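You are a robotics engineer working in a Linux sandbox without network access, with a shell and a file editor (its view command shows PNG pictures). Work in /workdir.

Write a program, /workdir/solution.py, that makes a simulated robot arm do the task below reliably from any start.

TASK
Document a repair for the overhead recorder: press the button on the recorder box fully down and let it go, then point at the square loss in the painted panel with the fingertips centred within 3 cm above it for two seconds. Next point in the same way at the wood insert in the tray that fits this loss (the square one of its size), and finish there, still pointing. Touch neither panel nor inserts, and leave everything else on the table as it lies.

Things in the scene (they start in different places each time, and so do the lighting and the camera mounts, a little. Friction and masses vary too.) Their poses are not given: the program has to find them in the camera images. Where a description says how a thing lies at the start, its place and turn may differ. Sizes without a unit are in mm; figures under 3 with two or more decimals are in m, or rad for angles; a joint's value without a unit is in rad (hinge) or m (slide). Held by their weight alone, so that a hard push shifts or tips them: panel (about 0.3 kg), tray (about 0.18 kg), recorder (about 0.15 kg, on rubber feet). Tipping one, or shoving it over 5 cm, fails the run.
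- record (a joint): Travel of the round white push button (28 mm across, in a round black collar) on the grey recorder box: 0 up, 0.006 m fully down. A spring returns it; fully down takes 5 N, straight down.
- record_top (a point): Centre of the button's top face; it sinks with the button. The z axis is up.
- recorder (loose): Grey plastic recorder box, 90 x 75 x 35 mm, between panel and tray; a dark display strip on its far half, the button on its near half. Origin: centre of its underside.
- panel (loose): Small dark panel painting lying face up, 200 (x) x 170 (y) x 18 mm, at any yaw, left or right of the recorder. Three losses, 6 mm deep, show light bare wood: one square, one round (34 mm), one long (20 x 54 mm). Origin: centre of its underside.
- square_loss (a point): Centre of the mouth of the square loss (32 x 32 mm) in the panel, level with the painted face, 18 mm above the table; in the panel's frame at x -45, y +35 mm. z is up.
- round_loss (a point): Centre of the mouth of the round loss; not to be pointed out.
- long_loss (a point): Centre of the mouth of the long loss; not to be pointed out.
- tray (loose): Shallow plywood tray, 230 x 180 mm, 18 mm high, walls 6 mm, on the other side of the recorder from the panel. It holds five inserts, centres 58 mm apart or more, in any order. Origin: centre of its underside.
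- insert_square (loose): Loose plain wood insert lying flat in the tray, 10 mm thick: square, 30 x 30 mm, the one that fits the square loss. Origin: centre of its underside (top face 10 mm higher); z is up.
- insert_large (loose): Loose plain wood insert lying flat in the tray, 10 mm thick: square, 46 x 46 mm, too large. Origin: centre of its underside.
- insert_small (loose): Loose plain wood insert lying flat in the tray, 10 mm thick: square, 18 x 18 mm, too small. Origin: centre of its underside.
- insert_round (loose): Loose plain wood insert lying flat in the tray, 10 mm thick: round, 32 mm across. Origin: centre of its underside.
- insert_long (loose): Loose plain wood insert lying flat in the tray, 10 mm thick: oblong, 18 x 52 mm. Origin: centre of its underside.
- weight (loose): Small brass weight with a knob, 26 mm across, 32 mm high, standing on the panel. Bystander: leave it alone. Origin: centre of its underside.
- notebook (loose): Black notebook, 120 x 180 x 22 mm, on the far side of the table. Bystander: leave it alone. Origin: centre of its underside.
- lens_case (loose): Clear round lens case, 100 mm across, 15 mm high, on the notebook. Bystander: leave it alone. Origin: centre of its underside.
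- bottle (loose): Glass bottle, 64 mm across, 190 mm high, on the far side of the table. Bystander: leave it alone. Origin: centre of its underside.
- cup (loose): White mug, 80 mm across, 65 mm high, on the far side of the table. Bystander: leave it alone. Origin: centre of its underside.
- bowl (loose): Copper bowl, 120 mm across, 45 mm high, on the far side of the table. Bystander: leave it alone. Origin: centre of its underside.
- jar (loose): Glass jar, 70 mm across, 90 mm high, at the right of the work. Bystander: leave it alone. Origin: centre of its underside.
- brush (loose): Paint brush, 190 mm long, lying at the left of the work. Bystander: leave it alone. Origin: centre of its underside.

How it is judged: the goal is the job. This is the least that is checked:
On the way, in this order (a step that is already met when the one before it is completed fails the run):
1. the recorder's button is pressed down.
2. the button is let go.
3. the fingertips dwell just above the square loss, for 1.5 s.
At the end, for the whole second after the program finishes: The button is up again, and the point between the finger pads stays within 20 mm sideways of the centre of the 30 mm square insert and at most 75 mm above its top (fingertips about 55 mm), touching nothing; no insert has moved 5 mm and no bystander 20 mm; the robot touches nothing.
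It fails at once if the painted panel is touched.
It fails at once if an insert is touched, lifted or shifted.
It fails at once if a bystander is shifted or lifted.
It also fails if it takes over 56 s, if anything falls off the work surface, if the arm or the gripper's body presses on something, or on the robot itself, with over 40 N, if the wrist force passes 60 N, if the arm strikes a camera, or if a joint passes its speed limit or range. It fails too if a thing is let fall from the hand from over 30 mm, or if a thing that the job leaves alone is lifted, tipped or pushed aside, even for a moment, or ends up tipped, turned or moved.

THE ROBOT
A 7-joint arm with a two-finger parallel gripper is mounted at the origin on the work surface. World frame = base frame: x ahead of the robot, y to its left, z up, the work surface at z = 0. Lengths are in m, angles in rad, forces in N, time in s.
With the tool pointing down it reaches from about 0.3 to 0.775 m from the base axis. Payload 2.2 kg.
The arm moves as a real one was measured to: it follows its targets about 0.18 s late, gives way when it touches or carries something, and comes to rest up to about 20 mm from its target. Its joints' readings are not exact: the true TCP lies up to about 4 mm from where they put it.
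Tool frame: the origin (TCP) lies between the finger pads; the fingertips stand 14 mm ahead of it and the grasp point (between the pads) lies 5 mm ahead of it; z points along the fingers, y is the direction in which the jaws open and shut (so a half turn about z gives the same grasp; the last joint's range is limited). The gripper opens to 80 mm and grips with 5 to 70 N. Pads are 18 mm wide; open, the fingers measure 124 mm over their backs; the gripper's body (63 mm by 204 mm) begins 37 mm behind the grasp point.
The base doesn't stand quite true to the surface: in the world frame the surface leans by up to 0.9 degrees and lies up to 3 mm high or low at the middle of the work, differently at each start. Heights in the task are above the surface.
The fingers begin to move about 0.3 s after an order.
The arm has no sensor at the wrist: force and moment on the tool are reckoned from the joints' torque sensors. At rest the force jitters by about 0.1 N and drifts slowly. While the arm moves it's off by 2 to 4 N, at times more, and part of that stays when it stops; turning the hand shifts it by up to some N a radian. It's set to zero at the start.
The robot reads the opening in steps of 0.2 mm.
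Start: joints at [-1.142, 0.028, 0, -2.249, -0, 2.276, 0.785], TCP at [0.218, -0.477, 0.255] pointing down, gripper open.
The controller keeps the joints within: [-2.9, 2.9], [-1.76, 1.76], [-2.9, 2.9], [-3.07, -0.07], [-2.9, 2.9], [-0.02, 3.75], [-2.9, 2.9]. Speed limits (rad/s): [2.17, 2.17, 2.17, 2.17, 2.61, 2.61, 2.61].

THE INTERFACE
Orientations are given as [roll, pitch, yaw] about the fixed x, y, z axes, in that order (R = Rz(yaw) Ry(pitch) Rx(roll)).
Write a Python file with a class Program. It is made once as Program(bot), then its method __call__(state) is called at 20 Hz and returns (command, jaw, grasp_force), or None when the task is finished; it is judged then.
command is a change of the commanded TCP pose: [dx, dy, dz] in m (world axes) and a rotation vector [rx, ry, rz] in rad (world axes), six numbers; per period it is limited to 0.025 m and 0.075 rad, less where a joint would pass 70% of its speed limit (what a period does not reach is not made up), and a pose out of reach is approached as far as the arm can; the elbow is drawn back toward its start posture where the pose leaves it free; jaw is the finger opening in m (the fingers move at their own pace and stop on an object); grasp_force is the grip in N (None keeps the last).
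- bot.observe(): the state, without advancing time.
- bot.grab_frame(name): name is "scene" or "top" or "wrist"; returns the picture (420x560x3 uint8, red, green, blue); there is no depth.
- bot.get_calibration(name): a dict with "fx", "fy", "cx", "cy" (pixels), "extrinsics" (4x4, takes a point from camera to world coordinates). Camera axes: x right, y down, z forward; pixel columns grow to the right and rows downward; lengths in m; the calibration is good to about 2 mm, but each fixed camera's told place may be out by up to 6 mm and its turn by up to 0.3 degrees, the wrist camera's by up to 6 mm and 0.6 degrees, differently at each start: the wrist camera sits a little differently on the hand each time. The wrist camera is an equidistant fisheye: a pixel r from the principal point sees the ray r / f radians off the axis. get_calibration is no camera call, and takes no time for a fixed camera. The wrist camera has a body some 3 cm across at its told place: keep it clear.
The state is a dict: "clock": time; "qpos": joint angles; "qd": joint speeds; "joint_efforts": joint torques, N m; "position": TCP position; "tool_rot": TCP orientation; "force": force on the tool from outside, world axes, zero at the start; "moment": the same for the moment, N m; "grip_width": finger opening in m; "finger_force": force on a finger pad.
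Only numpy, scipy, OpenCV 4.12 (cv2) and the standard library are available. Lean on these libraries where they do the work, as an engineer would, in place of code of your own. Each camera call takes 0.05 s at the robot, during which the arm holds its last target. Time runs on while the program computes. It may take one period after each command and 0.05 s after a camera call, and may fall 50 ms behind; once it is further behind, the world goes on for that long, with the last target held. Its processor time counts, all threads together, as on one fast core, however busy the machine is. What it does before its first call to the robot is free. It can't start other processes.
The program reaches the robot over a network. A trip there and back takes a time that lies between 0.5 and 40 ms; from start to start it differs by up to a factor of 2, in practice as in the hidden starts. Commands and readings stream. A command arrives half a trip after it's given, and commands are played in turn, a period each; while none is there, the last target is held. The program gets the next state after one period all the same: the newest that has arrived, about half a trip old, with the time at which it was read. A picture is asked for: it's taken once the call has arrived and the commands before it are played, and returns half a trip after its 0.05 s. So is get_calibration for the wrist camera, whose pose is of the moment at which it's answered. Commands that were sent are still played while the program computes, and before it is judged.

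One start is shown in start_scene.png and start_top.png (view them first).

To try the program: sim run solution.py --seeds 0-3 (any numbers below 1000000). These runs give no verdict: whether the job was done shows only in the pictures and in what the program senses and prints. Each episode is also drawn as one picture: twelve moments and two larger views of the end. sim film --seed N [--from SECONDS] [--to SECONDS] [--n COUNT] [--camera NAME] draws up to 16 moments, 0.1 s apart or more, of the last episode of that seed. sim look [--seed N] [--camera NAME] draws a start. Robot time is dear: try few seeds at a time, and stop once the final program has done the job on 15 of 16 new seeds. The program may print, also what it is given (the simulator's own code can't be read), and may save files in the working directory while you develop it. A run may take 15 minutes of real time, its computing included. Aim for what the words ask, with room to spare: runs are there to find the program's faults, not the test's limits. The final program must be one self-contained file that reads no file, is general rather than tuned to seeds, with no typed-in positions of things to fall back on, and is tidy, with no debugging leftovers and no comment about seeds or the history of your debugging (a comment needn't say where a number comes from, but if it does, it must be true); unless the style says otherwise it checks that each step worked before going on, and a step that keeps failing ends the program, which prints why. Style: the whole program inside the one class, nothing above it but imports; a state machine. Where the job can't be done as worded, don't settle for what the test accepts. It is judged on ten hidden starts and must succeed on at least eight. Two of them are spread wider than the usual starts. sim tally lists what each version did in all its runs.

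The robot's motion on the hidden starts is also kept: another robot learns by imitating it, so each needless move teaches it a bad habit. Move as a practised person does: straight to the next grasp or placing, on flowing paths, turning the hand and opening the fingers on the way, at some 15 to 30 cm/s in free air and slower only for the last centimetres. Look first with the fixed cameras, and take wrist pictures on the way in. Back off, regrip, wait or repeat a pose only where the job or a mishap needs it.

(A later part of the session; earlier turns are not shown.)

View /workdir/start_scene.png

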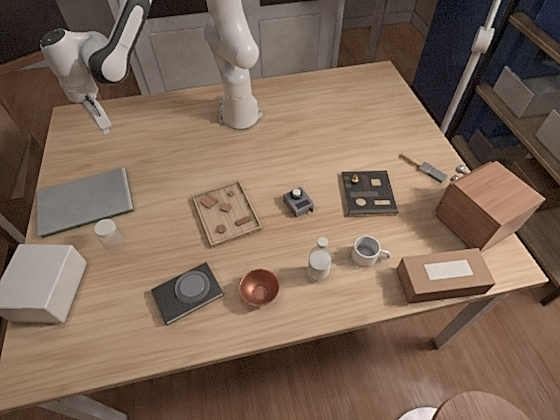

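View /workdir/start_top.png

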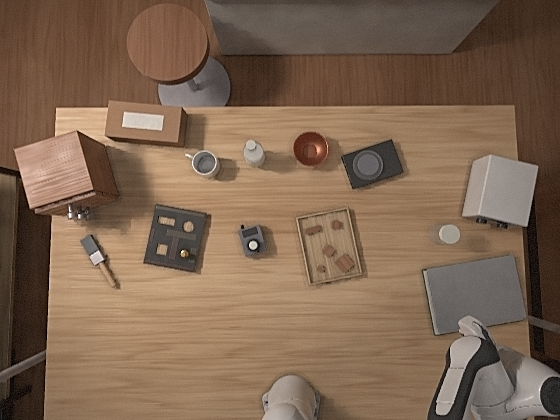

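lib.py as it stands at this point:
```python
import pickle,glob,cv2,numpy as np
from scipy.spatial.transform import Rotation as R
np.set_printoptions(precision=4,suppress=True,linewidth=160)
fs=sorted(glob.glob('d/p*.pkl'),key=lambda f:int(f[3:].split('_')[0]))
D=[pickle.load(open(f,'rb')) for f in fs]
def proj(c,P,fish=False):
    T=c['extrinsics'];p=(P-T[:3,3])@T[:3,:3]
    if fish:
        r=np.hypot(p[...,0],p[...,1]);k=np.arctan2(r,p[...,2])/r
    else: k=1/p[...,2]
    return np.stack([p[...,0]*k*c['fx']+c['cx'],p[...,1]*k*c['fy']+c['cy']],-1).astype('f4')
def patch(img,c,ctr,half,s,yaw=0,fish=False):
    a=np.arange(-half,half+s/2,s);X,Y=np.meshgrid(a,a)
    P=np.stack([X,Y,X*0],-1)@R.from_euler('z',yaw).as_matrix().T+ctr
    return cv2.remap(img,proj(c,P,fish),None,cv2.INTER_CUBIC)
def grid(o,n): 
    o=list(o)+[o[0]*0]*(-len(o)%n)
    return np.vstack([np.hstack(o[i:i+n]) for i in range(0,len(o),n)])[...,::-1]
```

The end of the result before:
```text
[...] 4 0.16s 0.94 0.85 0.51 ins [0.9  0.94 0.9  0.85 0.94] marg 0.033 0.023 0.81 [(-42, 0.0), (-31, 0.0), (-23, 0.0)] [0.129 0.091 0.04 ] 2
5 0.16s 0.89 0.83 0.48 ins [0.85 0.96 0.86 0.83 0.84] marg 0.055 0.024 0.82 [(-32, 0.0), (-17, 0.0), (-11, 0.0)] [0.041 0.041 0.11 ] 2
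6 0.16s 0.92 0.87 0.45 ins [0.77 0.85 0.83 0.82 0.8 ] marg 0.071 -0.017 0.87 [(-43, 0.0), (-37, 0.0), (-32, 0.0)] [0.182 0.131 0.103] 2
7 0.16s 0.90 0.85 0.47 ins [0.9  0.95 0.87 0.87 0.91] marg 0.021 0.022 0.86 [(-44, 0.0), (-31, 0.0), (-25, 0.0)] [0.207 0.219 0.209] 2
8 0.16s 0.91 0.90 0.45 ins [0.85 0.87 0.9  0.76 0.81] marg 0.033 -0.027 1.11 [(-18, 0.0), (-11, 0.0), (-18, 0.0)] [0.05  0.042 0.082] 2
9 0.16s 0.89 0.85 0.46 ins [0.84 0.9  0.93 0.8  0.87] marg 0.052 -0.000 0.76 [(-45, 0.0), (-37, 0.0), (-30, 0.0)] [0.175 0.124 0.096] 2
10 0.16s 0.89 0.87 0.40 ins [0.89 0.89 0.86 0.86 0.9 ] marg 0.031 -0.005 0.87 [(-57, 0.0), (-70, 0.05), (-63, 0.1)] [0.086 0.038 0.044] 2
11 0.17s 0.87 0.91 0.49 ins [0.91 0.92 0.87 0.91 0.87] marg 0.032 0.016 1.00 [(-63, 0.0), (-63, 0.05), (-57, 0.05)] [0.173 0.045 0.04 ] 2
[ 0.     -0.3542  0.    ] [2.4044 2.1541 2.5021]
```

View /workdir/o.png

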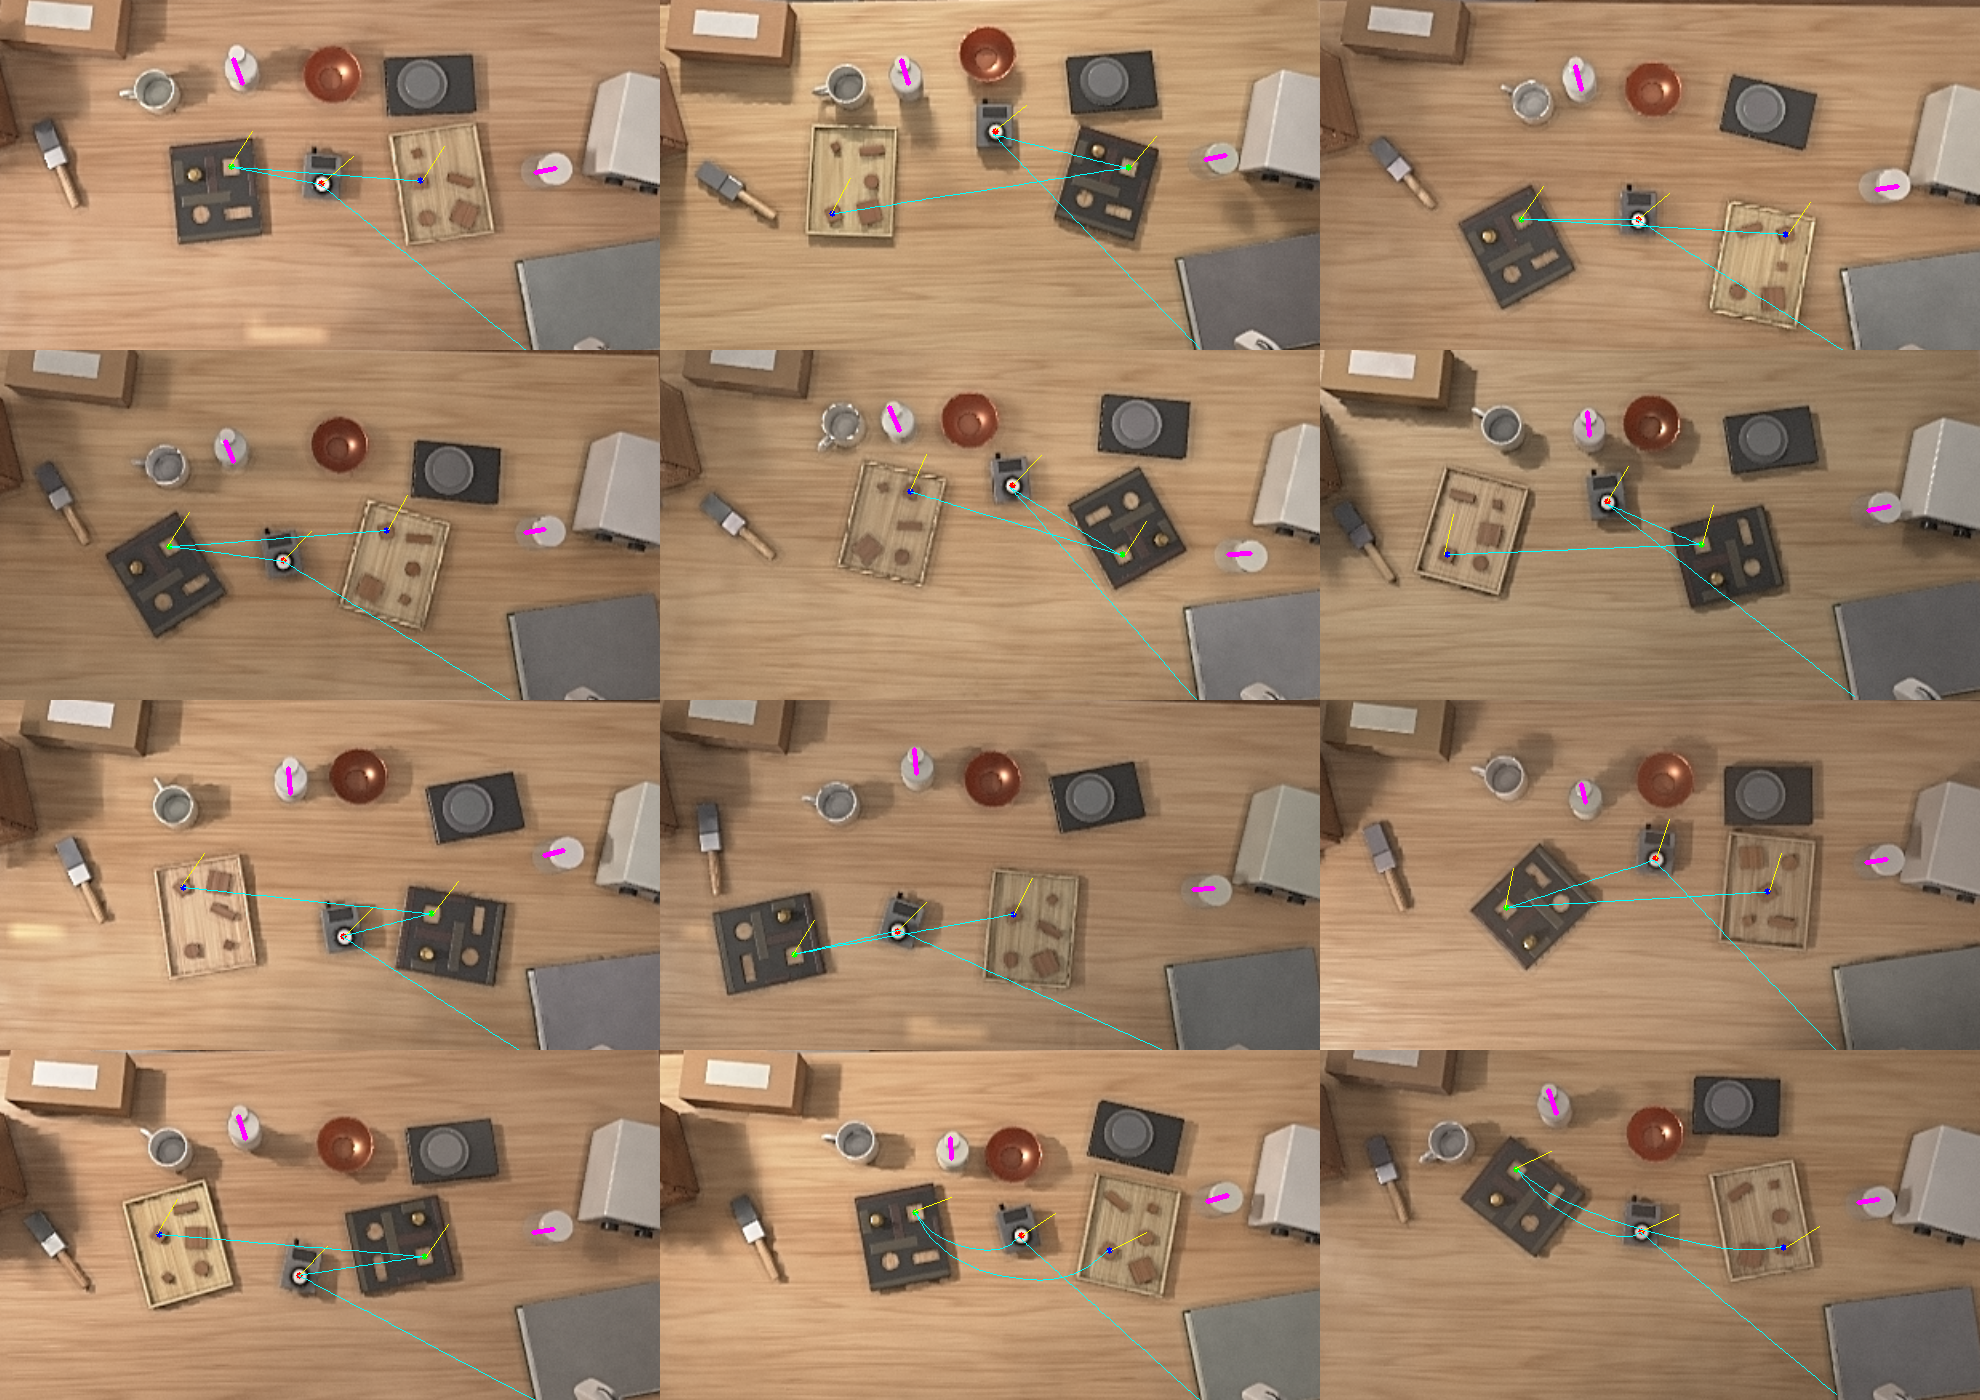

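```bash
cd /workdir; mkdir -p L; cat > tail.txt <<'E'


import pickle, os, sys, time
Base = Program
class Program(Base):
    def __init__(s, bot):
        super().__init__(bot); s.rows=[]; s.pics=[]; s.first={}; s.ev=[]
    def picture(s,n):
        r=super().picture(n); s.first[n]=r; return r
    def wrist_picture(s):
        t0=s.clock; r=super().wrist_picture(); s.pics.append(dict(img=r[0],cam=r[1],t0=t0,t1=s.clock,name=s.name,target=s.target(),tip=s.tip.copy())); return r
    def look(s):
        m=s.misses;t=time.process_time();super().look(); s.pics[-1]['after']=s.target()
        print('look',s.name,'t %.2f'%s.clock,'rel',((s.tip-s.target())*1e3).round(0),'off',(s.offset*1e3).round(1),'miss',s.misses-m,'cpu %.3f'%(time.process_time()-t))
    def __call__(s, st):
        s.first.setdefault('st',st)
        old=s.step
        r=super().__call__(st)
        if hasattr(s,'trim'):
            s.rows.append(dict(st=st,t=s.clock,tip=s.tip,ref=s.reference.copy(),cmd=s.commanded[0].copy(),trim=s.trim.copy(),yaw=s.yaw,step=getattr(s.step,'__name__',None),name=s.name,target=s.target()))
            if s.step!=old: print('%.2f'%s.clock,s.rows[-1]['step'],s.name,'tip',(s.tip*1e3).round(1),'off',(s.offset*1e3).round(1))
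        if r is None:
            k=len(os.listdir('/workdir/d'))
            pickle.dump(s.first,open('/workdir/d/p%d_0.pkl'%k,'wb'))
            pickle.dump(dict(rows=s.rows,pics=s.pics,places=s.places,obst=s.obstacles,mount=s.wrist['extrinsics'],pyaw=s.panel_yaw),open('/workdir/L/%d.pkl'%k,'wb'));print('log',k)
        return r
E
cat > pl.py <<'E'
import pickle,sys,numpy as np,cv2
from lib import grid,proj
L=pickle.load(open('L/%s.pkl'%sys.argv[1],'rb'))
np.set_printoptions(precision=1,suppress=True,linewidth=200)
n=int(sys.argv[2]) if len(sys.argv)>2 else 2
for r in L['rows'][::n]:
    print('%.2f'%r['t'],r['step'],r['name'][:3],'tip',(r['tip']-r['target'])*1e3,'ref',(r['ref']-r['target'])*1e3,'trim',r['trim']*1e3,'F',r['st']['force'])
o=[]
for p in L['pics']:
    im=p['img'].copy();u=proj(p['cam'],p['after'],True);cv2.circle(im,(int(u[0]+.5),int(u[1]+.5)),2,(0,255,0),-1);o.append(im)
cv2.imwrite('w.png',grid(o,3))
E
cat solution.py tail.txt > dbg.py; sim run dbg.py --seeds 0-0; python3 pl.py 12 2
```

View /workdir/w.png

```text
seed 0: ran (20.04 s, 0.12 s of it while the program computed)
  peaks (forces smoothed over 0.04 s; joint_speed as a share of its limit): {'wrist_N': 14.93, 'joint_speed': 0.3}
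  printed:
    0.00 travel button tip [ 217.7 -476.1  239.1] off [0. 0. 0.]
    look button t 2.67 rel [-33. -41.  98.] off [ 6.  11.5  0. ] miss 0 cpu 0.004
    look button t 3.17 rel [18. 19. 50.] off [-4.  1.  0.] miss 0 cpu 0.004
    3.47 press button tip [582.1 -35.6  63.4] off [-4.  1.  0.]
    4.07 travel button tip [580.  -45.6  52.5] off [-4.  1.  0.]
    look button t 4.75 rel [-6. -7. 44.] off [-4.  1.  0.] miss 1 cpu 0.003
    look button t 4.88 rel [-6. -9. 82.] off [-4.  1.  0.] miss 1 cpu 0.005
    look button t 5.42 rel [ 0. 17. 47.] off [-20.5 -15.    0. ] miss 0 cpu 0.003
    5.67 press button tip [545.7 -49.2  61.1] off [-20.5 -15.    0. ]
    6.32 travel loss tip [547.8 -64.4  52.4] off [-20.5 -15.   11.4]
    look loss t 7.96 rel [-28.  13.  80.] off [  1.5 -11.   11.4] miss 0 cpu 0.002
    look loss t 8.14 rel [-23.   8.  45.] off [  1.5 -11.   11.4] miss 1 cpu 0.003
    8.44 point loss tip [602.2 127.9  53.2] off [  1.5 -11.   11.4]
    12.19 travel insert tip [606.6 122.3  46.5] off [  1.5 -11.   11.4]
    look insert t 14.32 rel [-8. -4. 90.] off [ -1.5 -13.   11.4] miss 0 cpu 0.007
    look insert t 14.61 rel [ -7. -15.  50.] off [  2.5 -10.   11.4] miss 0 cpu 0.008
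    14.91 point insert tip [ 574.2 -271.9   46.9] off [  2.5 -10.   11.4]
    18.71 None insert tip [ 576.1 -262.7   43.2] off [  2.5 -10.   11.4]
    log 12
seed 0 drawn, picture: /workdir/pics/film_13_0.png
1 run
0.00 travel but tip [-350.3 -426.1  192.1] ref [-350.3 -426.1  192.1] trim [ 0.   0.   0.  -0.3 -0.2  0. ] F [0. 0. 0.]
0.49 travel but tip [-350.3 -426.1  192.1] ref [-347.  -422.1  191.2] trim [ 0.1  0.2 -0.  -1.  -0.5  0. ] F [-0.  -0.1 -0.1]
0.59 travel but tip [-350.3 -426.1  192.1] ref [-339.4 -412.8  189. ] trim [ 0.3  0.4 -0.1 -1.7 -0.8  0. ] F [-0.  -0.1 -0. ]
0.69 travel but tip [-350.  -425.3  191.4] ref [-327.4 -398.2  185.6] trim [ 1.   1.1 -0.2 -2.5 -1.1 -0.1] F [-0.8 -0.7  0.5]
0.79 travel but tip [-346.3 -421.7  188.9] ref [-311.3 -378.6  181. ] trim [ 2.5  3.  -0.3 -3.6 -1.6 -1.3] F [-1.8 -0.4  0.8]
0.89 travel but tip [-336.5 -413.2  184. ] ref [-294.4 -358.1  176.1] trim [ 4.9  6.4 -0.2 -5.1 -2.3 -3.2] F [-1.9 -1.4  0.3]
0.99 travel but tip [-320.  -397.8  177.8] ref [-277.5 -337.6  171.3] trim [ 7.3 10.9  0.1 -7.  -3.1 -5. ] F [-0.3 -1.  -0.6]
1.09 travel but tip [-298.8 -376.   171.9] ref [-260.7 -317.1  166.5] trim [ 9.1 15.5  0.7 -8.9 -4.2 -6.7] F [-1.4 -1.7 -0.5]
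1.19 travel but tip [-276.5 -350.2  167. ] ref [-243.8 -296.5  161.7] trim [  9.9  19.1   1.4 -10.6  -5.4  -8.2] F [-0.7  0.1 -0.8]
1.29 travel but tip [-255.6 -323.3  163.1] ref [-226.9 -276.   156.8] trim [  9.7  21.5   2.  -11.7  -6.8  -9.6] F [-1.6 -1.7  1. ]
1.39 travel but tip [-237.2 -297.   159.6] ref [-210.1 -255.5  152. ] trim [  9.1  22.7   2.3 -12.   -8.4 -10.9] F [-1.3  0.6 -2. ]
1.49 travel but tip [-220.9 -272.3  156.1] ref [-193.2 -235.   147.2] trim [  8.5  22.9   2.3 -11.3  -9.9 -11.8] F [-1.  -0.2 -1. ]
1.59 travel but tip [-205.6 -249.2  152.3] ref [-176.3 -214.5  142.4] trim [  8.2  22.6   2.1 -10.  -11.3 -12.3] F [-2.   0.6 -0.5]
1.69 travel but tip [-191.1 -227.3  148.8] ref [-159.4 -193.9  137.6] trim [  8.3  21.9   1.6  -8.1 -12.3 -12.3] F [-2.1  0.3 -1.7]
1.79 travel but tip [-177.3 -205.9  146.6] ref [-142.6 -173.4  132.7] trim [  9.1  21.1   0.8  -5.5 -12.8 -11.8] F [-1.3  0.3 -1.9]
1.89 travel but tip [-162.9 -184.7  144.2] ref [-125.7 -152.9  127.9] trim [ 10.3  20.1  -0.7  -2.6 -12.4 -10.6] F [-0.9  0.2 -1.2]
1.99 travel but tip [-149.1 -163.   139.5] ref [-108.8 -132.4  123.1] trim [ 12.1  18.9  -2.2   0.2 -11.   -8.9] F [-0.9  0.8 -1.6]
2.09 travel but tip [-134.8 -141.4  133.6] ref [ -92.  -111.9  118.3] trim [14.5 17.5 -3.6  2.  -8.8 -6.7] F [-3.2  0.6 -2.5]
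2.19 travel but tip [-118.8 -121.4  127.7] ref [-75.1 -91.3 113.4] trim [17.2 16.  -4.8  3.  -6.4 -4.2] F [-2.6  0.3 -1.3]
2.29 travel but tip [-101.3 -102.5  121.9] ref [-58.2 -70.8 108.4] trim [19.7 14.9 -5.8  3.6 -4.3 -2.1] F [-5.1  1.1 -0.7]
2.39 travel but tip [-82.6 -84.1 116.1] ref [-41.6 -50.6 102.7] trim [22.  14.2 -6.5  4.  -2.6 -0.5] F [-4.3 -0.2 -2.2]
2.49 travel but tip [-63.  -65.5 110.2] ref [-26.6 -32.3  95.7] trim [23.8 13.8 -7.1  4.2 -0.8  0.5] F [-3.3 -1.3 -2.4]
2.67 travel but tip [-33.5 -40.8  97.9] ref [-18.7 -25.7  86.2] trim [24.6 13.5 -7.7  3.7  1.7  0.3] F [-2.3 -0.2 -0.7]
2.77 travel but tip [-17.8 -23.2  90. ] ref [ -8.7 -12.   73.9] trim [24.  12.2 -8.   2.   4.7 -1.2] F [-2.7  1.3 -1.1]
2.88 travel but tip [ -8.1 -12.4  82.5] ref [-3.3 -4.7 58.3] trim [22.4 10.1 -7.8 -0.7  7.4 -3.5] F [-3.6 -0.8 -0.4]
2.98 travel but tip [ 0.2 -3.6 74.3] ref [-1.1 -1.7 43.7] trim [20.9  8.7 -8.2 -3.3  9.5 -5.6] F [-2.1  0.6  0.6]
3.17 travel but tip [18.2 19.2 49.8] ref [ 6.6  6.7 31.6] trim [19.1  7.  -9.5 -5.3  8.9 -7.4] F [-0.1  1.  -0.1]
3.27 travel but tip [19.1 20.9 35.2] ref [ 3.3  3.4 22. ] trim [ 17.1   4.6 -10.1  -6.9   5.9  -9. ] F [-2.   0.4  0.6]
3.37 travel but tip [18.7 19.3 24.7] ref [ 1.6  1.7 15.2] trim [ 14.6   1.9  -9.3  -8.7   2.2 -10.3] F [-3.3  0.5  0.5]
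3.47 press but tip [18.1 13.4 16.4] ref [ 0.8  0.8 12. ] trim [ 11.6  -0.4  -8.8 -10.1  -1.2 -10.4] F [-4.3  2.3  1.1]
3.57 press but tip [17.2  6.9  9.4] ref [0.4 0.4 9.5] trim [  8.5  -1.7  -8.8 -10.9  -3.9  -8.7] F [-4.1  3.4  2.7]
3.67 press but tip [16.5  3.6  6.1] ref [0.2 0.2 7. ] trim [  5.3  -2.4  -8.8 -11.4  -5.2  -5.7] F [-3.7  3.7  4.2]
3.77 press but tip [16.4  3.2  5.6] ref [0.1 0.1 5.7] trim [  2.1  -2.9  -8.8 -11.4  -4.8  -2.6] F [-3.2  4.   5.8]
3.87 press but tip [16.3  3.3  5.6] ref [0.  0.  3.2] trim [ -1.1  -3.6  -8.8 -10.9  -3.1   0.2] F [-2.5  4.2  7.5]
3.97 press but tip [16.2  3.3  5.6] ref [0.  0.  0.7] trim [-4.3 -4.2 -8.8 -9.8  0.2  2.7] F [-1.4  4.6  8.7]
4.07 travel but tip [16.   3.4  5.5] ref [ 0.   0.  -0.5] trim [-7.5 -4.9 -9.1 -8.2  4.8  4.9] F [-0.1  5.5  9.7]
4.17 travel but tip [15.5  3.   5.5] ref [0.  0.  4.7] trim [-10.6  -5.5 -10.   -6.3  10.4   6.9] F [ 0.7  5.5 10.7]
4.27 travel but tip [14.2  2.   5.5] ref [ 0.  0. 17.] trim [-13.6  -5.9 -11.2  -3.8  16.4   8.4] F [ 2.   4.7 10. ]
4.37 travel but tip [11.5  0.3  5.6] ref [ 0.   0.  36.2] trim [-16.   -6.1 -11.3  -1.   21.9   9.2] F [0.8 3.5 5.4]
4.47 travel but tip [ 6.8 -2.1  6.1] ref [ 0.  0. 62.] trim [-17.6  -5.8  -9.2   1.6  26.4   9.6] F [0.4 2.  2. ]
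4.57 travel but tip [ 1.5 -4.1 11. ] ref [ 0.   0.  87.4] trim [-18.2  -5.   -3.9   3.8  29.    9.9] F [-0.9  0.8 -1.8]
4.75 travel but tip [-6.1 -7.  43.5] ref [ 0.   0.  98.2] trim [-17.4  -3.9   4.3   5.4  27.   10.4] F [-4.3  1.  -5. ]
4.93 travel but tip [-6.8 -8.5 92.5] ref [ 0.   0.  77.9] trim [-16.1  -2.2   6.5   7.7  23.2  11.2] F [-2.6  1.4 -1.4]
5.03 travel but tip [ -8.7  -7.6 103.3] ref [ 0.   0.  60.3] trim [-14.5  -0.6   4.6  10.5  20.6  12. ] F [-2.8  0.5 -0.5]
5.13 travel but tip [-12.7  -6.3  99.1] ref [ 0.   0.  45.2] trim [-12.2   0.8   0.2  13.3  17.3  12.4] F [-3.1 -0.1  0.6]
5.23 travel but tip [-15.7  -3.8  84.9] ref [ 0.   0.  33.8] trim [-9.1  1.7 -5.3 15.2 13.2 12.4] F [-3.8 -0.3  2.1]
5.42 travel but tip [ 0.2 17.  46.6] ref [11.6 11.2 28.4] trim [-5.9  1.8 -9.2 15.   9.3 11.8] F [-3.6  1.2 -0.7]
5.52 travel but tip [-0.7 18.5 27.9] ref [ 5.7  5.5 19.7] trim [-2.7  1.1 -9.4 12.9  5.6 11. ] F [-2.7 -0.5 -1.3]
5.62 travel but tip [-1.6 17.8 17.3] ref [ 2.8  2.7 13.7] trim [-0.1 -0.3 -7.7 10.2  1.5 10.5] F [-3.4  1.2 -0.3]
5.72 press but tip [-1.9 12.9 11.6] ref [ 1.4  1.3 10.7] trim [ 1.5 -2.  -7.7  7.5 -2.1 10.9] F [-2.2  1.6  0.5]
5.82 press but tip [-1.4  7.9  8.8] ref [0.7 0.6 8.2] trim [ 2.4 -3.3 -7.7  5.4 -4.6 11.8] F [-3.5  3.5  2.1]
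5.92 press but tip [-0.7  4.6  8. ] ref [0.3 0.3 5.7] trim [ 2.8 -4.  -7.7  3.8 -5.9 12.7] F [-3.   3.   2.5]
6.02 press but tip [-0.1  2.2  7.5] ref [0.2 0.2 3.2] trim [ 3.  -4.5 -7.7  2.6 -6.3 13.7] F [-3.2  3.9  2.8]
6.12 press but tip [0.2 0.9 6.5] ref [0.1 0.1 0.7] trim [ 3.1 -4.6 -7.7  1.8 -6.1 14.6] F [-3.3  4.3  3. ]
6.22 press but tip [0.3 0.6 5.4] ref [ 0.   0.  -0.5] trim [ 3.  -4.7 -7.7  1.3 -5.6 15.2] F [-7.4  3.8 10.3]
6.32 travel los tip [ -37.8 -182.9   23. ] ref [ -38.1 -183.5   17.1] trim [ 3.  -4.8 -8.2  1.2 -5.1 15.6] F [-6.3  4.6 11. ]
6.42 travel los tip [ -37.8 -182.9   22.9] ref [ -38.1 -183.4   22.4] trim [ 2.9 -4.9 -9.3  1.3 -4.5 15.8] F [-6.8  4.5 12.6]
6.52 travel los tip [ -37.8 -182.9   22.9] ref [ -38.  -182.6   34.6] trim [  2.9  -5.  -10.4   1.8  -4.1  15.8] F [-6.9  4.6 12.4]
6.62 travel los tip [ -37.7 -182.9   23.1] ref [ -37.2 -179.2   53.5] trim [  2.8  -5.1 -10.6   2.4  -3.6  15.6] F [-5.9  4.1  8.1]
6.72 travel los tip [ -37.5 -183.1   23.7] ref [ -35.5 -170.9   72. ] trim [ 2.7 -5.  -8.4  3.2 -2.9 15.3] F [-4.6  3.6  2.4]
6.82 travel los tip [ -36.  -183.6   28.2] ref [ -32.7 -157.5   86.1] trim [ 2.6 -4.1 -3.3  4.2 -1.6 15.5] F [-5.1  1.5 -2.2]
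6.92 travel los tip [ -34.1 -182.4   39.2] ref [ -29.1 -140.    95.9] trim [ 2.4 -1.8  3.7  5.5  0.2 17.2] F [-3.8  0.8 -3.1]
7.02 travel los tip [ -31.  -175.4   56.4] ref [ -24.2 -116.5  103.8] trim [ 2.2  2.1 10.4  7.4  2.  20.8] F [-4.  -1.3 -3.9]
7.12 travel los tip [ -27.1 -159.9   76.8] ref [-18.8 -90.5 108.8] trim [ 2.   6.9 15.1  9.4  3.7 25.8] F [-4.2 -0.2 -1.4]
7.22 travel los tip [ -23.  -136.    96.3] ref [-13.3 -64.2 111.1] trim [ 1.9 11.8 17.5 11.3  5.6 31.4] F [-3.2  0.3 -1.5]
7.32 travel los tip [ -19.1 -105.7  112. ] ref [ -8.1 -38.9 110.3] trim [ 2.1 16.2 17.5 12.8  7.8 36. ] F [-3.5 -2.5 -1.1]
7.42 travel los tip [-15.5 -72.8 122. ] ref [ -4.5 -21.5 105.5] trim [ 2.6 19.3 15.7 13.5 10.2 38. ] F [-4.1 -2.  -1.3]
7.52 travel los tip [-13.4 -41.  127.4] ref [ -2.2 -10.7  96.5] trim [ 3.7 20.9 12.5 13.4 12.6 37. ] F [-3.3  0.4 -0.2]
7.62 travel los tip [-11.7 -14.3 127.5] ref [-1.  -4.7 83.5] trim [ 5.2 20.5  8.  12.3 15.  32.3] F [-3.6  1.1 -0.2]
7.72 travel los tip [-10.3   4.  120.7] ref [-0.3 -1.6 66.9] trim [ 6.9 18.2  2.8 10.2 16.7 24.8] F [-4.1  1.1 -0.1]
7.82 travel los tip [ -9.5  14.  107.3] ref [-0.1 -0.5 51.8] trim [ 8.6 14.8 -2.6  7.6 15.7 16.2] F [-4.5  0.5  0.8]
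8.01 travel los tip [-26.8  11.8  68.4] ref [-10.8  -2.1  39.2] trim [ 9.7 11.4 -6.6  3.8 11.7  9.1] F [-5.3  0.5  0.5]
8.19 travel los tip [-20.4   6.9  39.6] ref [-5.3 -1.  29.3] trim [11.5  9.4 -6.7  0.2  6.4  3.7] F [-5.4  0.1  0.1]
8.29 travel los tip [-14.3   5.9  31.7] ref [-2.6 -0.5 22.1] trim [12.9  7.8 -6.1 -3.   1.3 -0.9] F [-6.9 -0.4  1.4]
8.39 travel los tip [-8.4  5.6 26.4] ref [-1.3 -0.2 17.7] trim [13.7  6.5 -5.7 -5.9 -3.2 -4.7] F [-7.4 -0.4  1.6]
8.49 point los tip [-2.9  5.2 21.1] ref [-0.6 -0.1 17. ] trim [14.   5.3 -5.7 -8.3 -6.6 -7.6] F [-6.1 -0.3  1.5]
8.59 point los tip [ 1.   4.6 15.5] ref [-0.3 -0.1 17. ] trim [ 13.7   4.3  -5.4 -10.   -9.1  -9.7] F [-6.   0.2  0.6]
8.69 point los tip [ 3.4  3.8 11.2] ref [-0.1 -0.  17. ] trim [ 13.    3.5  -4.4 -11.2 -10.9 -11.2] F [-6.3  0.   0.5]
8.79 point los tip [4.7 2.8 9.4] ref [-0.1 -0.  17. ] trim [ 12.1   2.9  -3.  -11.7 -12.1 -12.2] F [-5.9  0.3  0.3]
8.89 point los tip [5.5 1.9 9.4] ref [-0. -0. 17.] trim [ 11.    2.4  -1.4 -11.7 -12.8 -13. ] F [-6.2  0.9  0.2]
8.99 point los tip [6.1 1.4 9.6] ref [-0. -0. 17.] trim [  9.8   2.1   0.1 -11.2 -13.1 -13.6] F [-6.3  0.5  0.2]
9.09 point los tip [6.4 0.9 9.6] ref [-0. -0. 17.] trim [  8.5   1.9   1.5 -10.4 -12.9 -14.2] F [-6.8  0.3 -0.1]
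9.19 point los tip [6.6 0.6 9.6] ref [-0. -0. 17.] trim [  7.2   1.8   3.   -9.3 -12.6 -14.8] F [-6.7  0.2 -0. ]
9.29 point los tip [ 6.9  0.5 10. ] ref [-0. -0. 17.] trim [  5.8   1.7   4.4  -7.9 -12.1 -15.5] F [-6.5  0.2 -0.1]
9.39 point los tip [ 7.4  0.4 11. ] ref [-0. -0. 17.] trim [  4.4   1.6   5.7  -6.3 -11.3 -16.2] F [-6.3  0.4 -0.9]
9.49 point los tip [ 8.   0.5 12.5] ref [-0. -0. 17.] trim [  2.8   1.5   6.7  -4.7 -10.  -17. ] F [-6.1 -0.3 -1.6]
9.59 point los tip [ 8.7  0.5 14. ] ref [-0. -0. 17.] trim [  1.1   1.4   7.4  -2.9  -8.2 -17.9] F [-6.2 -0.5 -1.6]
9.69 point los tip [ 8.7  0.5 15.1] ref [-0. -0. 17.] trim [ -0.6   1.3   7.8  -1.1  -6.1 -18.8] F [-6.  -1.2 -1.8]
9.79 point los tip [ 7.6  0.5 15.9] ref [-0. -0. 17.] trim [ -2.2   1.2   8.    0.6  -4.1 -19.5] F [-5.6 -1.4 -1.7]
9.89 point los tip [ 6.   0.4 16.3] ref [-0. -0. 17.] trim [ -3.5   1.1   8.2   2.1  -2.4 -19.7] F [-5.  -1.7 -0.7]
9.99 point los tip [ 4.2  0.4 16.7] ref [-0. -0. 17.] trim [ -4.5   1.1   8.3   3.4  -1.1 -19.4] F [-4.9 -2.2 -0.2]
10.09 point los tip [ 2.6  0.4 17. ] ref [-0. -0. 17.] trim [ -5.1   1.    8.3   4.4  -0.2 -18.6] F [-4.7 -1.2 -0. ]
10.19 point los tip [ 1.2  0.3 17.2] ref [-0. -0. 17.] trim [ -5.4   0.9   8.3   5.3   0.3 -17.3] F [-4.1 -1.1  0.1]
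10.29 point los tip [ 0.2  0.3 17.3] ref [-0. -0. 17.] trim [ -5.5   0.9   8.2   6.    0.5 -15.7] F [-3.9 -1.5 -0.1]
10.39 point los tip [-0.5  0.2 17.4] ref [-0. -0. 17.] trim [ -5.4   0.8   8.1   6.6   0.5 -13.8] F [-4.  -1.3 -0. ]
10.49 point los tip [-0.9  0.2 17.4] ref [-0. -0. 17.] trim [ -5.2   0.8   8.1   7.1   0.3 -11.6] F [-3.9 -1.  -0. ]
10.59 point los tip [-1.   0.2 17.4] ref [-0. -0. 17.] trim [-5.   0.7  8.   7.6  0.1 -9.2] F [-3.8 -1.   0.2]
10.69 point los tip [-1.1  0.2 17.3] ref [-0. -0. 17.] trim [-4.8  0.7  7.9  8.1 -0.1 -6.7] F [-3.8 -1.1  0.2]
10.79 point los tip [-1.1  0.2 17.3] ref [-0. -0. 17.] trim [-4.6  0.6  7.9  8.6 -0.4 -4.1] F [-3.9 -1.1  0.3]
10.89 point los tip [-1.1  0.3 17.3] ref [-0. -0. 17.] trim [-4.4  0.6  7.8  9.  -0.6 -1.3] F [-3.9 -1.   0.5]
10.99 point los tip [-1.1  0.3 17.3] ref [-0. -0. 17.] trim [-4.2  0.5  7.7  9.5 -0.9  1.4] F [-3.8 -1.   0.2]
11.09 point los tip [-1.1  0.3 17.3] ref [-0. -0. 17.] trim [-3.9  0.5  7.7 10.  -1.2  4.2] F [-3.9 -1.   0.2]
11.19 point los tip [-1.1  0.3 17.3] ref [-0. -0. 17.] trim [-3.7  0.4  7.6 10.5 -1.5  6.7] F [-4.1 -1.1  0.1]
11.29 point los tip [-1.1  0.2 17.3] ref [-0. -0. 17.] trim [-3.5  0.4  7.6 10.9 -1.8  8.8] F [-4.4 -1.1 -0.1]
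11.39 point los tip [-1.1  0.  17.2] ref [-0. -0. 17.] trim [-3.3  0.4  7.5 11.2 -2.1 10.3] F [-4.6 -0.9 -0. ]
11.49 point los tip [-1.1 -0.1 17.2] ref [-0. -0. 17.] trim [-3.1  0.4  7.5 11.4 -2.5 11.4] F [-4.7 -0.9 -0.2]
11.59 point los tip [-1.1 -0.2 17.2] ref [-0. -0. 17.] trim [-2.9  0.4  7.4 11.6 -2.9 12.1] F [-4.6 -0.7 -0.2]
11.69 point los tip [-1.1 -0.3 17.2] ref [-0. -0. 17.] trim [-2.7  0.5  7.4 11.7 -3.3 12.6] F [-4.7 -0.7 -0.1]
11.79 point los tip [-1.1 -0.3 17.2] ref [-0. -0. 17.] trim [-2.4  0.5  7.4 11.8 -3.7 12.8] F [-4.5 -0.7 -0.2]
11.89 point los tip [-1.1 -0.2 17.2] ref [-0. -0. 17.] trim [-2.2  0.6  7.3 11.9 -4.1 12.8] F [-4.3 -0.8 -0.2]
11.99 point los tip [-1.1 -0.2 17.2] ref [-0. -0. 17.] trim [-2.   0.6  7.3 12.  -4.6 12.8] F [-4.3 -0.7 -0.2]
12.09 point los tip [-1.1 -0.2 17.1] ref [-0. -0. 17.] trim [-1.8  0.6  7.3 12.1 -5.  12.7] F [-4.3 -0.8 -0.2]
12.19 travel ins tip [ 31.1 386.3  20.2] ref [ 32.1 386.5  20. ] trim [-1.6  0.7  7.2 12.2 -5.4 12.5] F [-4.4 -0.8 -0.4]
12.29 travel ins tip [ 31.2 386.3  20.2] ref [ 32.1 386.3  25.2] trim [-1.4  0.7  7.2 12.3 -5.7 12.4] F [-4.6 -0.7 -0.3]
12.39 travel ins tip [ 31.3 386.3  20.2] ref [ 32.  384.8  37.4] trim [-1.2  0.7  7.2 12.4 -6.  12.3] F [-4.7 -0.6 -0.3]
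12.49 travel ins tip [ 31.8 386.4  21.4] ref [ 31.5 378.4  54.8] trim [-1.1  0.7  8.1 12.4 -6.  12.3] F [-4.5 -0.5 -1.1]
12.59 travel ins tip [ 34.3 386.2  26.8] ref [ 30.4 365.9  70. ] trim [-1.4  0.4 10.5 12.1 -4.7 12.1] F [-5.1  0.5 -2.4]
12.69 travel ins tip [ 37.5 383.9  38.4] ref [ 29.1 349.3  81.2] trim [-2.5 -0.9 14.2 11.8 -1.5 11.9] F [-5.1  1.2 -3. ]
12.79 travel ins tip [ 39.3 377.   55.6] ref [ 27.3 327.8  90. ] trim [-4.2 -3.4 17.8 12.   2.2 11.3] F [-3.5  2.8 -2.9]
12.89 travel ins tip [ 39.3 363.8  74.8] ref [ 25.1 301.8  96.9] trim [-6.2 -6.9 19.9 12.7  5.9 10.6] F [-4.2  1.6 -1.2]
12.99 travel ins tip [ 37.4 342.9  92.2] ref [ 22.9 275.3 101.7] trim [ -8.4 -10.9  20.2  13.7   9.2   9.7] F [-4.3  1.3 -1. ]
13.09 travel ins tip [ 34.  314.6 105.5] ref [ 20.7 248.6 105.3] trim [-10.3 -14.7  19.   15.   11.8   9. ] F [-4.   2.4 -0.1]
13.19 travel ins tip [ 29.3 281.8 114. ] ref [ 18.5 221.8 107.9] trim [-11.8 -17.4  16.8  16.4  13.5   8.6] F [-4.7  1.5  0.5]
13.29 travel ins tip [ 23.7 248.3 118.1] ref [ 16.2 195.  109.8] trim [-12.7 -18.8  14.4  17.7  14.5   8.6] F [-5.5 -1.1 -1.1]
13.39 travel ins tip [ 18.2 216.4 119.1] ref [ 14.  168.1 111.1] trim [-12.9 -19.   12.1  19.   14.8   8.9] F [-6.3  0.8 -0.1]
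13.49 travel ins tip [ 13.1 187.  118.5] ref [ 11.7 141.2 111.8] trim [-12.5 -18.6  10.3  20.2  14.4   9.4] F [-6.9  2.1 -0.9]
13.59 travel ins tip [  8.3 159.7 118.1] ref [  9.5 114.3 111.8] trim [-11.6 -17.9   8.9  21.2  13.5   9.8] F [-4.2  0.7 -0.5]
13.69 travel ins tip [  3.1 134.  118.2] ref [  7.3  87.4 110.9] trim [-10.1 -17.5   7.6  22.   12.6  10.2] F [-4.1  0.6 -0.8]
13.79 travel ins tip [ -2.8 109.2 118.3] ref [  5.1  60.9 108.5] trim [ -7.9 -17.4   6.3  22.6  11.8  10.5] F [-4.1  1.7 -0.9]
13.89 travel ins tip [ -7.7  84.6 118.4] ref [  3.1  37.  103.2] trim [ -5.1 -17.8   4.9  23.   11.2  10.7] F [-5.5  3.8  0.5]
13.99 travel ins tip [-10.3  59.6 117.4] ref [ 1.7 20.2 94.8] trim [ -2.1 -18.5   3.   23.3  10.9  10.8] F [-6.8  3.   0.7]
14.09 travel ins tip [-11.2  35.  114. ] ref [ 0.8  9.2 82.5] trim [  0.8 -19.    0.7  23.6  10.7  11. ] F [-6.3  1.8  0.1]
14.19 travel ins tip [-11.   13.4 106.9] ref [ 0.3  3.2 66.8] trim [  3.3 -18.5  -2.1  23.8  10.6  11.4] F [-5.1  0.3  1. ]
14.38 travel ins tip [-7.4 -8.4 82.6] ref [ 1.5  1.9 51.8] trim [  5.5 -15.9  -5.3  23.    7.9  12.1] F [-5.4 -0.5  0.7]
14.47 travel ins tip [ -6.  -12.6  67.7] ref [ 0.7  0.7 39.2] trim [  7.3 -12.8  -7.1  21.9   3.3  12.8] F [-4.9 -1.4  0.3]
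14.66 travel ins tip [ -5.9 -14.1  43.2] ref [-1.6 -1.2 29.3] trim [  8.  -10.3  -8.1  21.2  -1.3  12.6] F [-4.7 -0.6 -1.1]
14.76 travel ins tip [ -4.8 -12.   31.8] ref [-0.8 -0.6 22.1] trim [ 8.5 -8.2 -7.7 20.5 -5.7 11.7] F [-5.3 -0.3 -1.5]
14.86 travel ins tip [ -3.3 -10.   23.9] ref [-0.4 -0.3 17.7] trim [ 8.9 -6.3 -6.9 19.9 -9.6 10.2] F [-5.2 -0.8  0. ]
14.96 point ins tip [-1.5 -7.6 17.3] ref [-0.2 -0.1 17. ] trim [  9.1  -4.8  -6.2  19.4 -12.6   8.1] F [-4.9 -0.3 -0.3]
15.06 point ins tip [-0.1 -5.2 12. ] ref [-0.1 -0.1 17. ] trim [  9.1  -3.7  -5.2  18.8 -14.8   5.2] F [-5.5 -0.9 -0. ]
15.16 point ins tip [ 1.  -3.4  9.1] ref [-0. -0. 17.] trim [  8.9  -2.9  -3.7  18.3 -16.2   1.9] F [-6.5 -1.3  0. ]
15.26 point ins tip [ 2.  -2.4  8.7] ref [-0. -0. 17.] trim [  8.5  -2.4  -2.1  17.7 -17.1  -1.9] F [-6.5 -1.4  0.6]
15.36 point ins tip [ 2.9 -2.   9. ] ref [-0. -0. 17.] trim [  8.   -2.   -0.4  17.1 -17.3  -5.8] F [-6.5 -1.6 -0. ]
15.46 point ins tip [ 3.3 -2.   9.2] ref [-0. -0. 17.] trim [  7.3  -1.6   1.1  16.4 -17.2  -9.7] F [-6.8 -1.5 -0.3]
15.56 point ins tip [ 3.5 -2.1  9.3] ref [-0. -0. 17.] trim [  6.6  -1.2   2.7  15.8 -16.8 -13.4] F [-6.8 -1.8 -0.6]
15.66 point ins tip [ 3.8 -2.2  9.8] ref [-0. -0. 17.] trim [  5.9  -0.8   4.2  15.  -16.2 -16.7] F [-6.  -1.3 -1.1]
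15.76 point ins tip [ 4.3 -2.3 10.9] ref [-0. -0. 17.] trim [  5.   -0.3   5.4  14.3 -15.3 -19.2] F [-5.5 -0.7 -1.4]
15.86 point ins tip [ 5.  -2.3 12.4] ref [-0. -0. 17.] trim [  4.1   0.1   6.4  13.7 -13.9 -20.9] F [-6.4 -0.5 -1.7]
15.96 point ins tip [ 5.8 -2.3 13.9] ref [-0. -0. 17.] trim [  2.9   0.6   7.1  13.2 -12.1 -21.8] F [-6.1  0.4 -2. ]
16.06 point ins tip [ 6.5 -2.3 15.2] ref [-0. -0. 17.] trim [  1.7   1.    7.6  12.8  -9.8 -22.1] F [-6.   0.5 -2.1]
16.16 point ins tip [ 6.9 -2.3 16.1] ref [-0. -0. 17.] trim [  0.3   1.5   7.8  12.4  -7.3 -21.8] F [-6.2  0.7 -2.2]
16.26 point ins tip [ 7.  -2.2 16.5] ref [-0. -0. 17.] trim [ -1.1   1.9   7.9  12.   -4.5 -21.2] F [-6.   0.5 -1.9]
16.36 point ins tip [ 6.3 -1.9 16.6] ref [-0. -0. 17.] trim [ -2.4   2.3   8.   11.5  -1.8 -20.3] F [-6.2  0.3 -1.6]
16.46 point ins tip [ 5.3 -1.4 16.5] ref [-0. -0. 17.] trim [ -3.5   2.6   8.1  10.8   0.6 -19.3] F [-5.2  0.2 -1.6]
16.56 point ins tip [ 4.  -0.8 16.5] ref [-0. -0. 17.] trim [ -4.4   2.8   8.2   9.9   2.7 -18.1] F [-4.4  0.3 -1.5]
16.66 point ins tip [ 2.9 -0.3 16.5] ref [-0. -0. 17.] trim [ -5.    2.9   8.3   8.8   4.6 -16.9] F [-4.6  0.6 -1.6]
16.76 point ins tip [ 1.9  0.1 16.7] ref [-0. -0. 17.] trim [ -5.4   2.9   8.4   7.6   6.2 -15.7] F [-4.6  0.8 -1.8]
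16.86 point ins tip [ 1.1  0.3 16.8] ref [-0. -0. 17.] trim [ -5.7   2.9   8.4   6.6   7.6 -14.8] F [-4.2  0.7 -1.8]
16.96 point ins tip [ 0.5  0.4 17. ] ref [-0. -0. 17.] trim [ -5.8   2.8   8.4   5.8   8.6 -14. ] F [-4.1 -0.  -2. ]
17.06 point ins tip [ 0.1  0.4 17.1] ref [-0. -0. 17.] trim [ -5.9   2.7   8.4   5.2   9.4 -13.5] F [-3.8  0.3 -1.5]
17.16 point ins tip [-0.1  0.4 17.1] ref [-0. -0. 17.] trim [ -5.9   2.6   8.4   4.9  10.1 -13.1] F [-4.   0.2 -1.5]
17.26 point ins tip [-0.2  0.3 17.1] ref [-0. -0. 17.] trim [ -5.8   2.6   8.4   4.7  10.6 -12.9] F [-4.   0.2 -1.6]
17.36 point ins tip [-0.3  0.2 17.1] ref [-0. -0. 17.] trim [ -5.8   2.5   8.4   4.7  11.1 -12.8] F [-4.   0.1 -1.6]
17.46 point ins tip [-0.3  0.2 17. ] ref [-0. -0. 17.] trim [ -5.7   2.5   8.4   4.8  11.5 -12.7] F [-4.  -0.1 -1.6]
17.56 point ins tip [-0.3  0.1 17. ] ref [-0. -0. 17.] trim [ -5.7   2.5   8.3   4.9  11.9 -12.7] F [-4.1 -0.3 -1.8]
17.66 point ins tip [-0.3  0.1 17. ] ref [-0. -0. 17.] trim [ -5.6   2.4   8.3   5.   12.2 -12.8] F [-4.2 -0.2 -1.9]
17.76 point ins tip [-0.4  0.1 17. ] ref [-0. -0. 17.] trim [ -5.5   2.4   8.3   5.1  12.5 -12.8] F [-4.2 -0.1 -1.9]
17.86 point ins tip [-0.4  0.1 17. ] ref [-0. -0. 17.] trim [ -5.4   2.4   8.3   5.3  12.9 -12.9] F [-4.2 -0.  -1.9]
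17.96 point ins tip [-0.4  0.2 17. ] ref [-0. -0. 17.] trim [ -5.4   2.3   8.4   5.4  13.2 -12.9] F [-4.2 -0.1 -1.9]
18.06 point ins tip [-0.4  0.2 17. ] ref [-0. -0. 17.] trim [ -5.3   2.3   8.4   5.6  13.5 -12.9] F [-4.1 -0.1 -1.8]
18.16 point ins tip [-0.4  0.2 16.9] ref [-0. -0. 17.] trim [ -5.2   2.3   8.4   5.7  13.8 -13. ] F [-4.1 -0.1 -1.8]
18.26 point ins tip [-0.4  0.2 16.9] ref [-0. -0. 17.] trim [ -5.2   2.2   8.4   5.8  14.1 -13. ] F [-4.2 -0.1 -1.7]
18.36 point ins tip [-0.4  0.2 16.9] ref [-0. -0. 17.] trim [ -5.1   2.2   8.4   5.9  14.4 -13. ] F [-4.1 -0.2 -1.8]
18.46 point ins tip [-0.4  0.2 16.9] ref [-0. -0. 17.] trim [ -5.    2.1   8.4   6.   14.7 -13. ] F [-4.2 -0.2 -1.7]
18.56 point ins tip [-0.4  0.2 16.9] ref [-0. -0. 17.] trim [ -4.9   2.1   8.4   6.1  15.  -13.1] F [-4.1 -0.3 -1.7]
18.66 point ins tip [-0.4  0.2 16.9] ref [-0. -0. 17.] trim [ -4.9   2.1   8.5   6.2  15.3 -13.1] F [-4.1 -0.2 -1.8]
```

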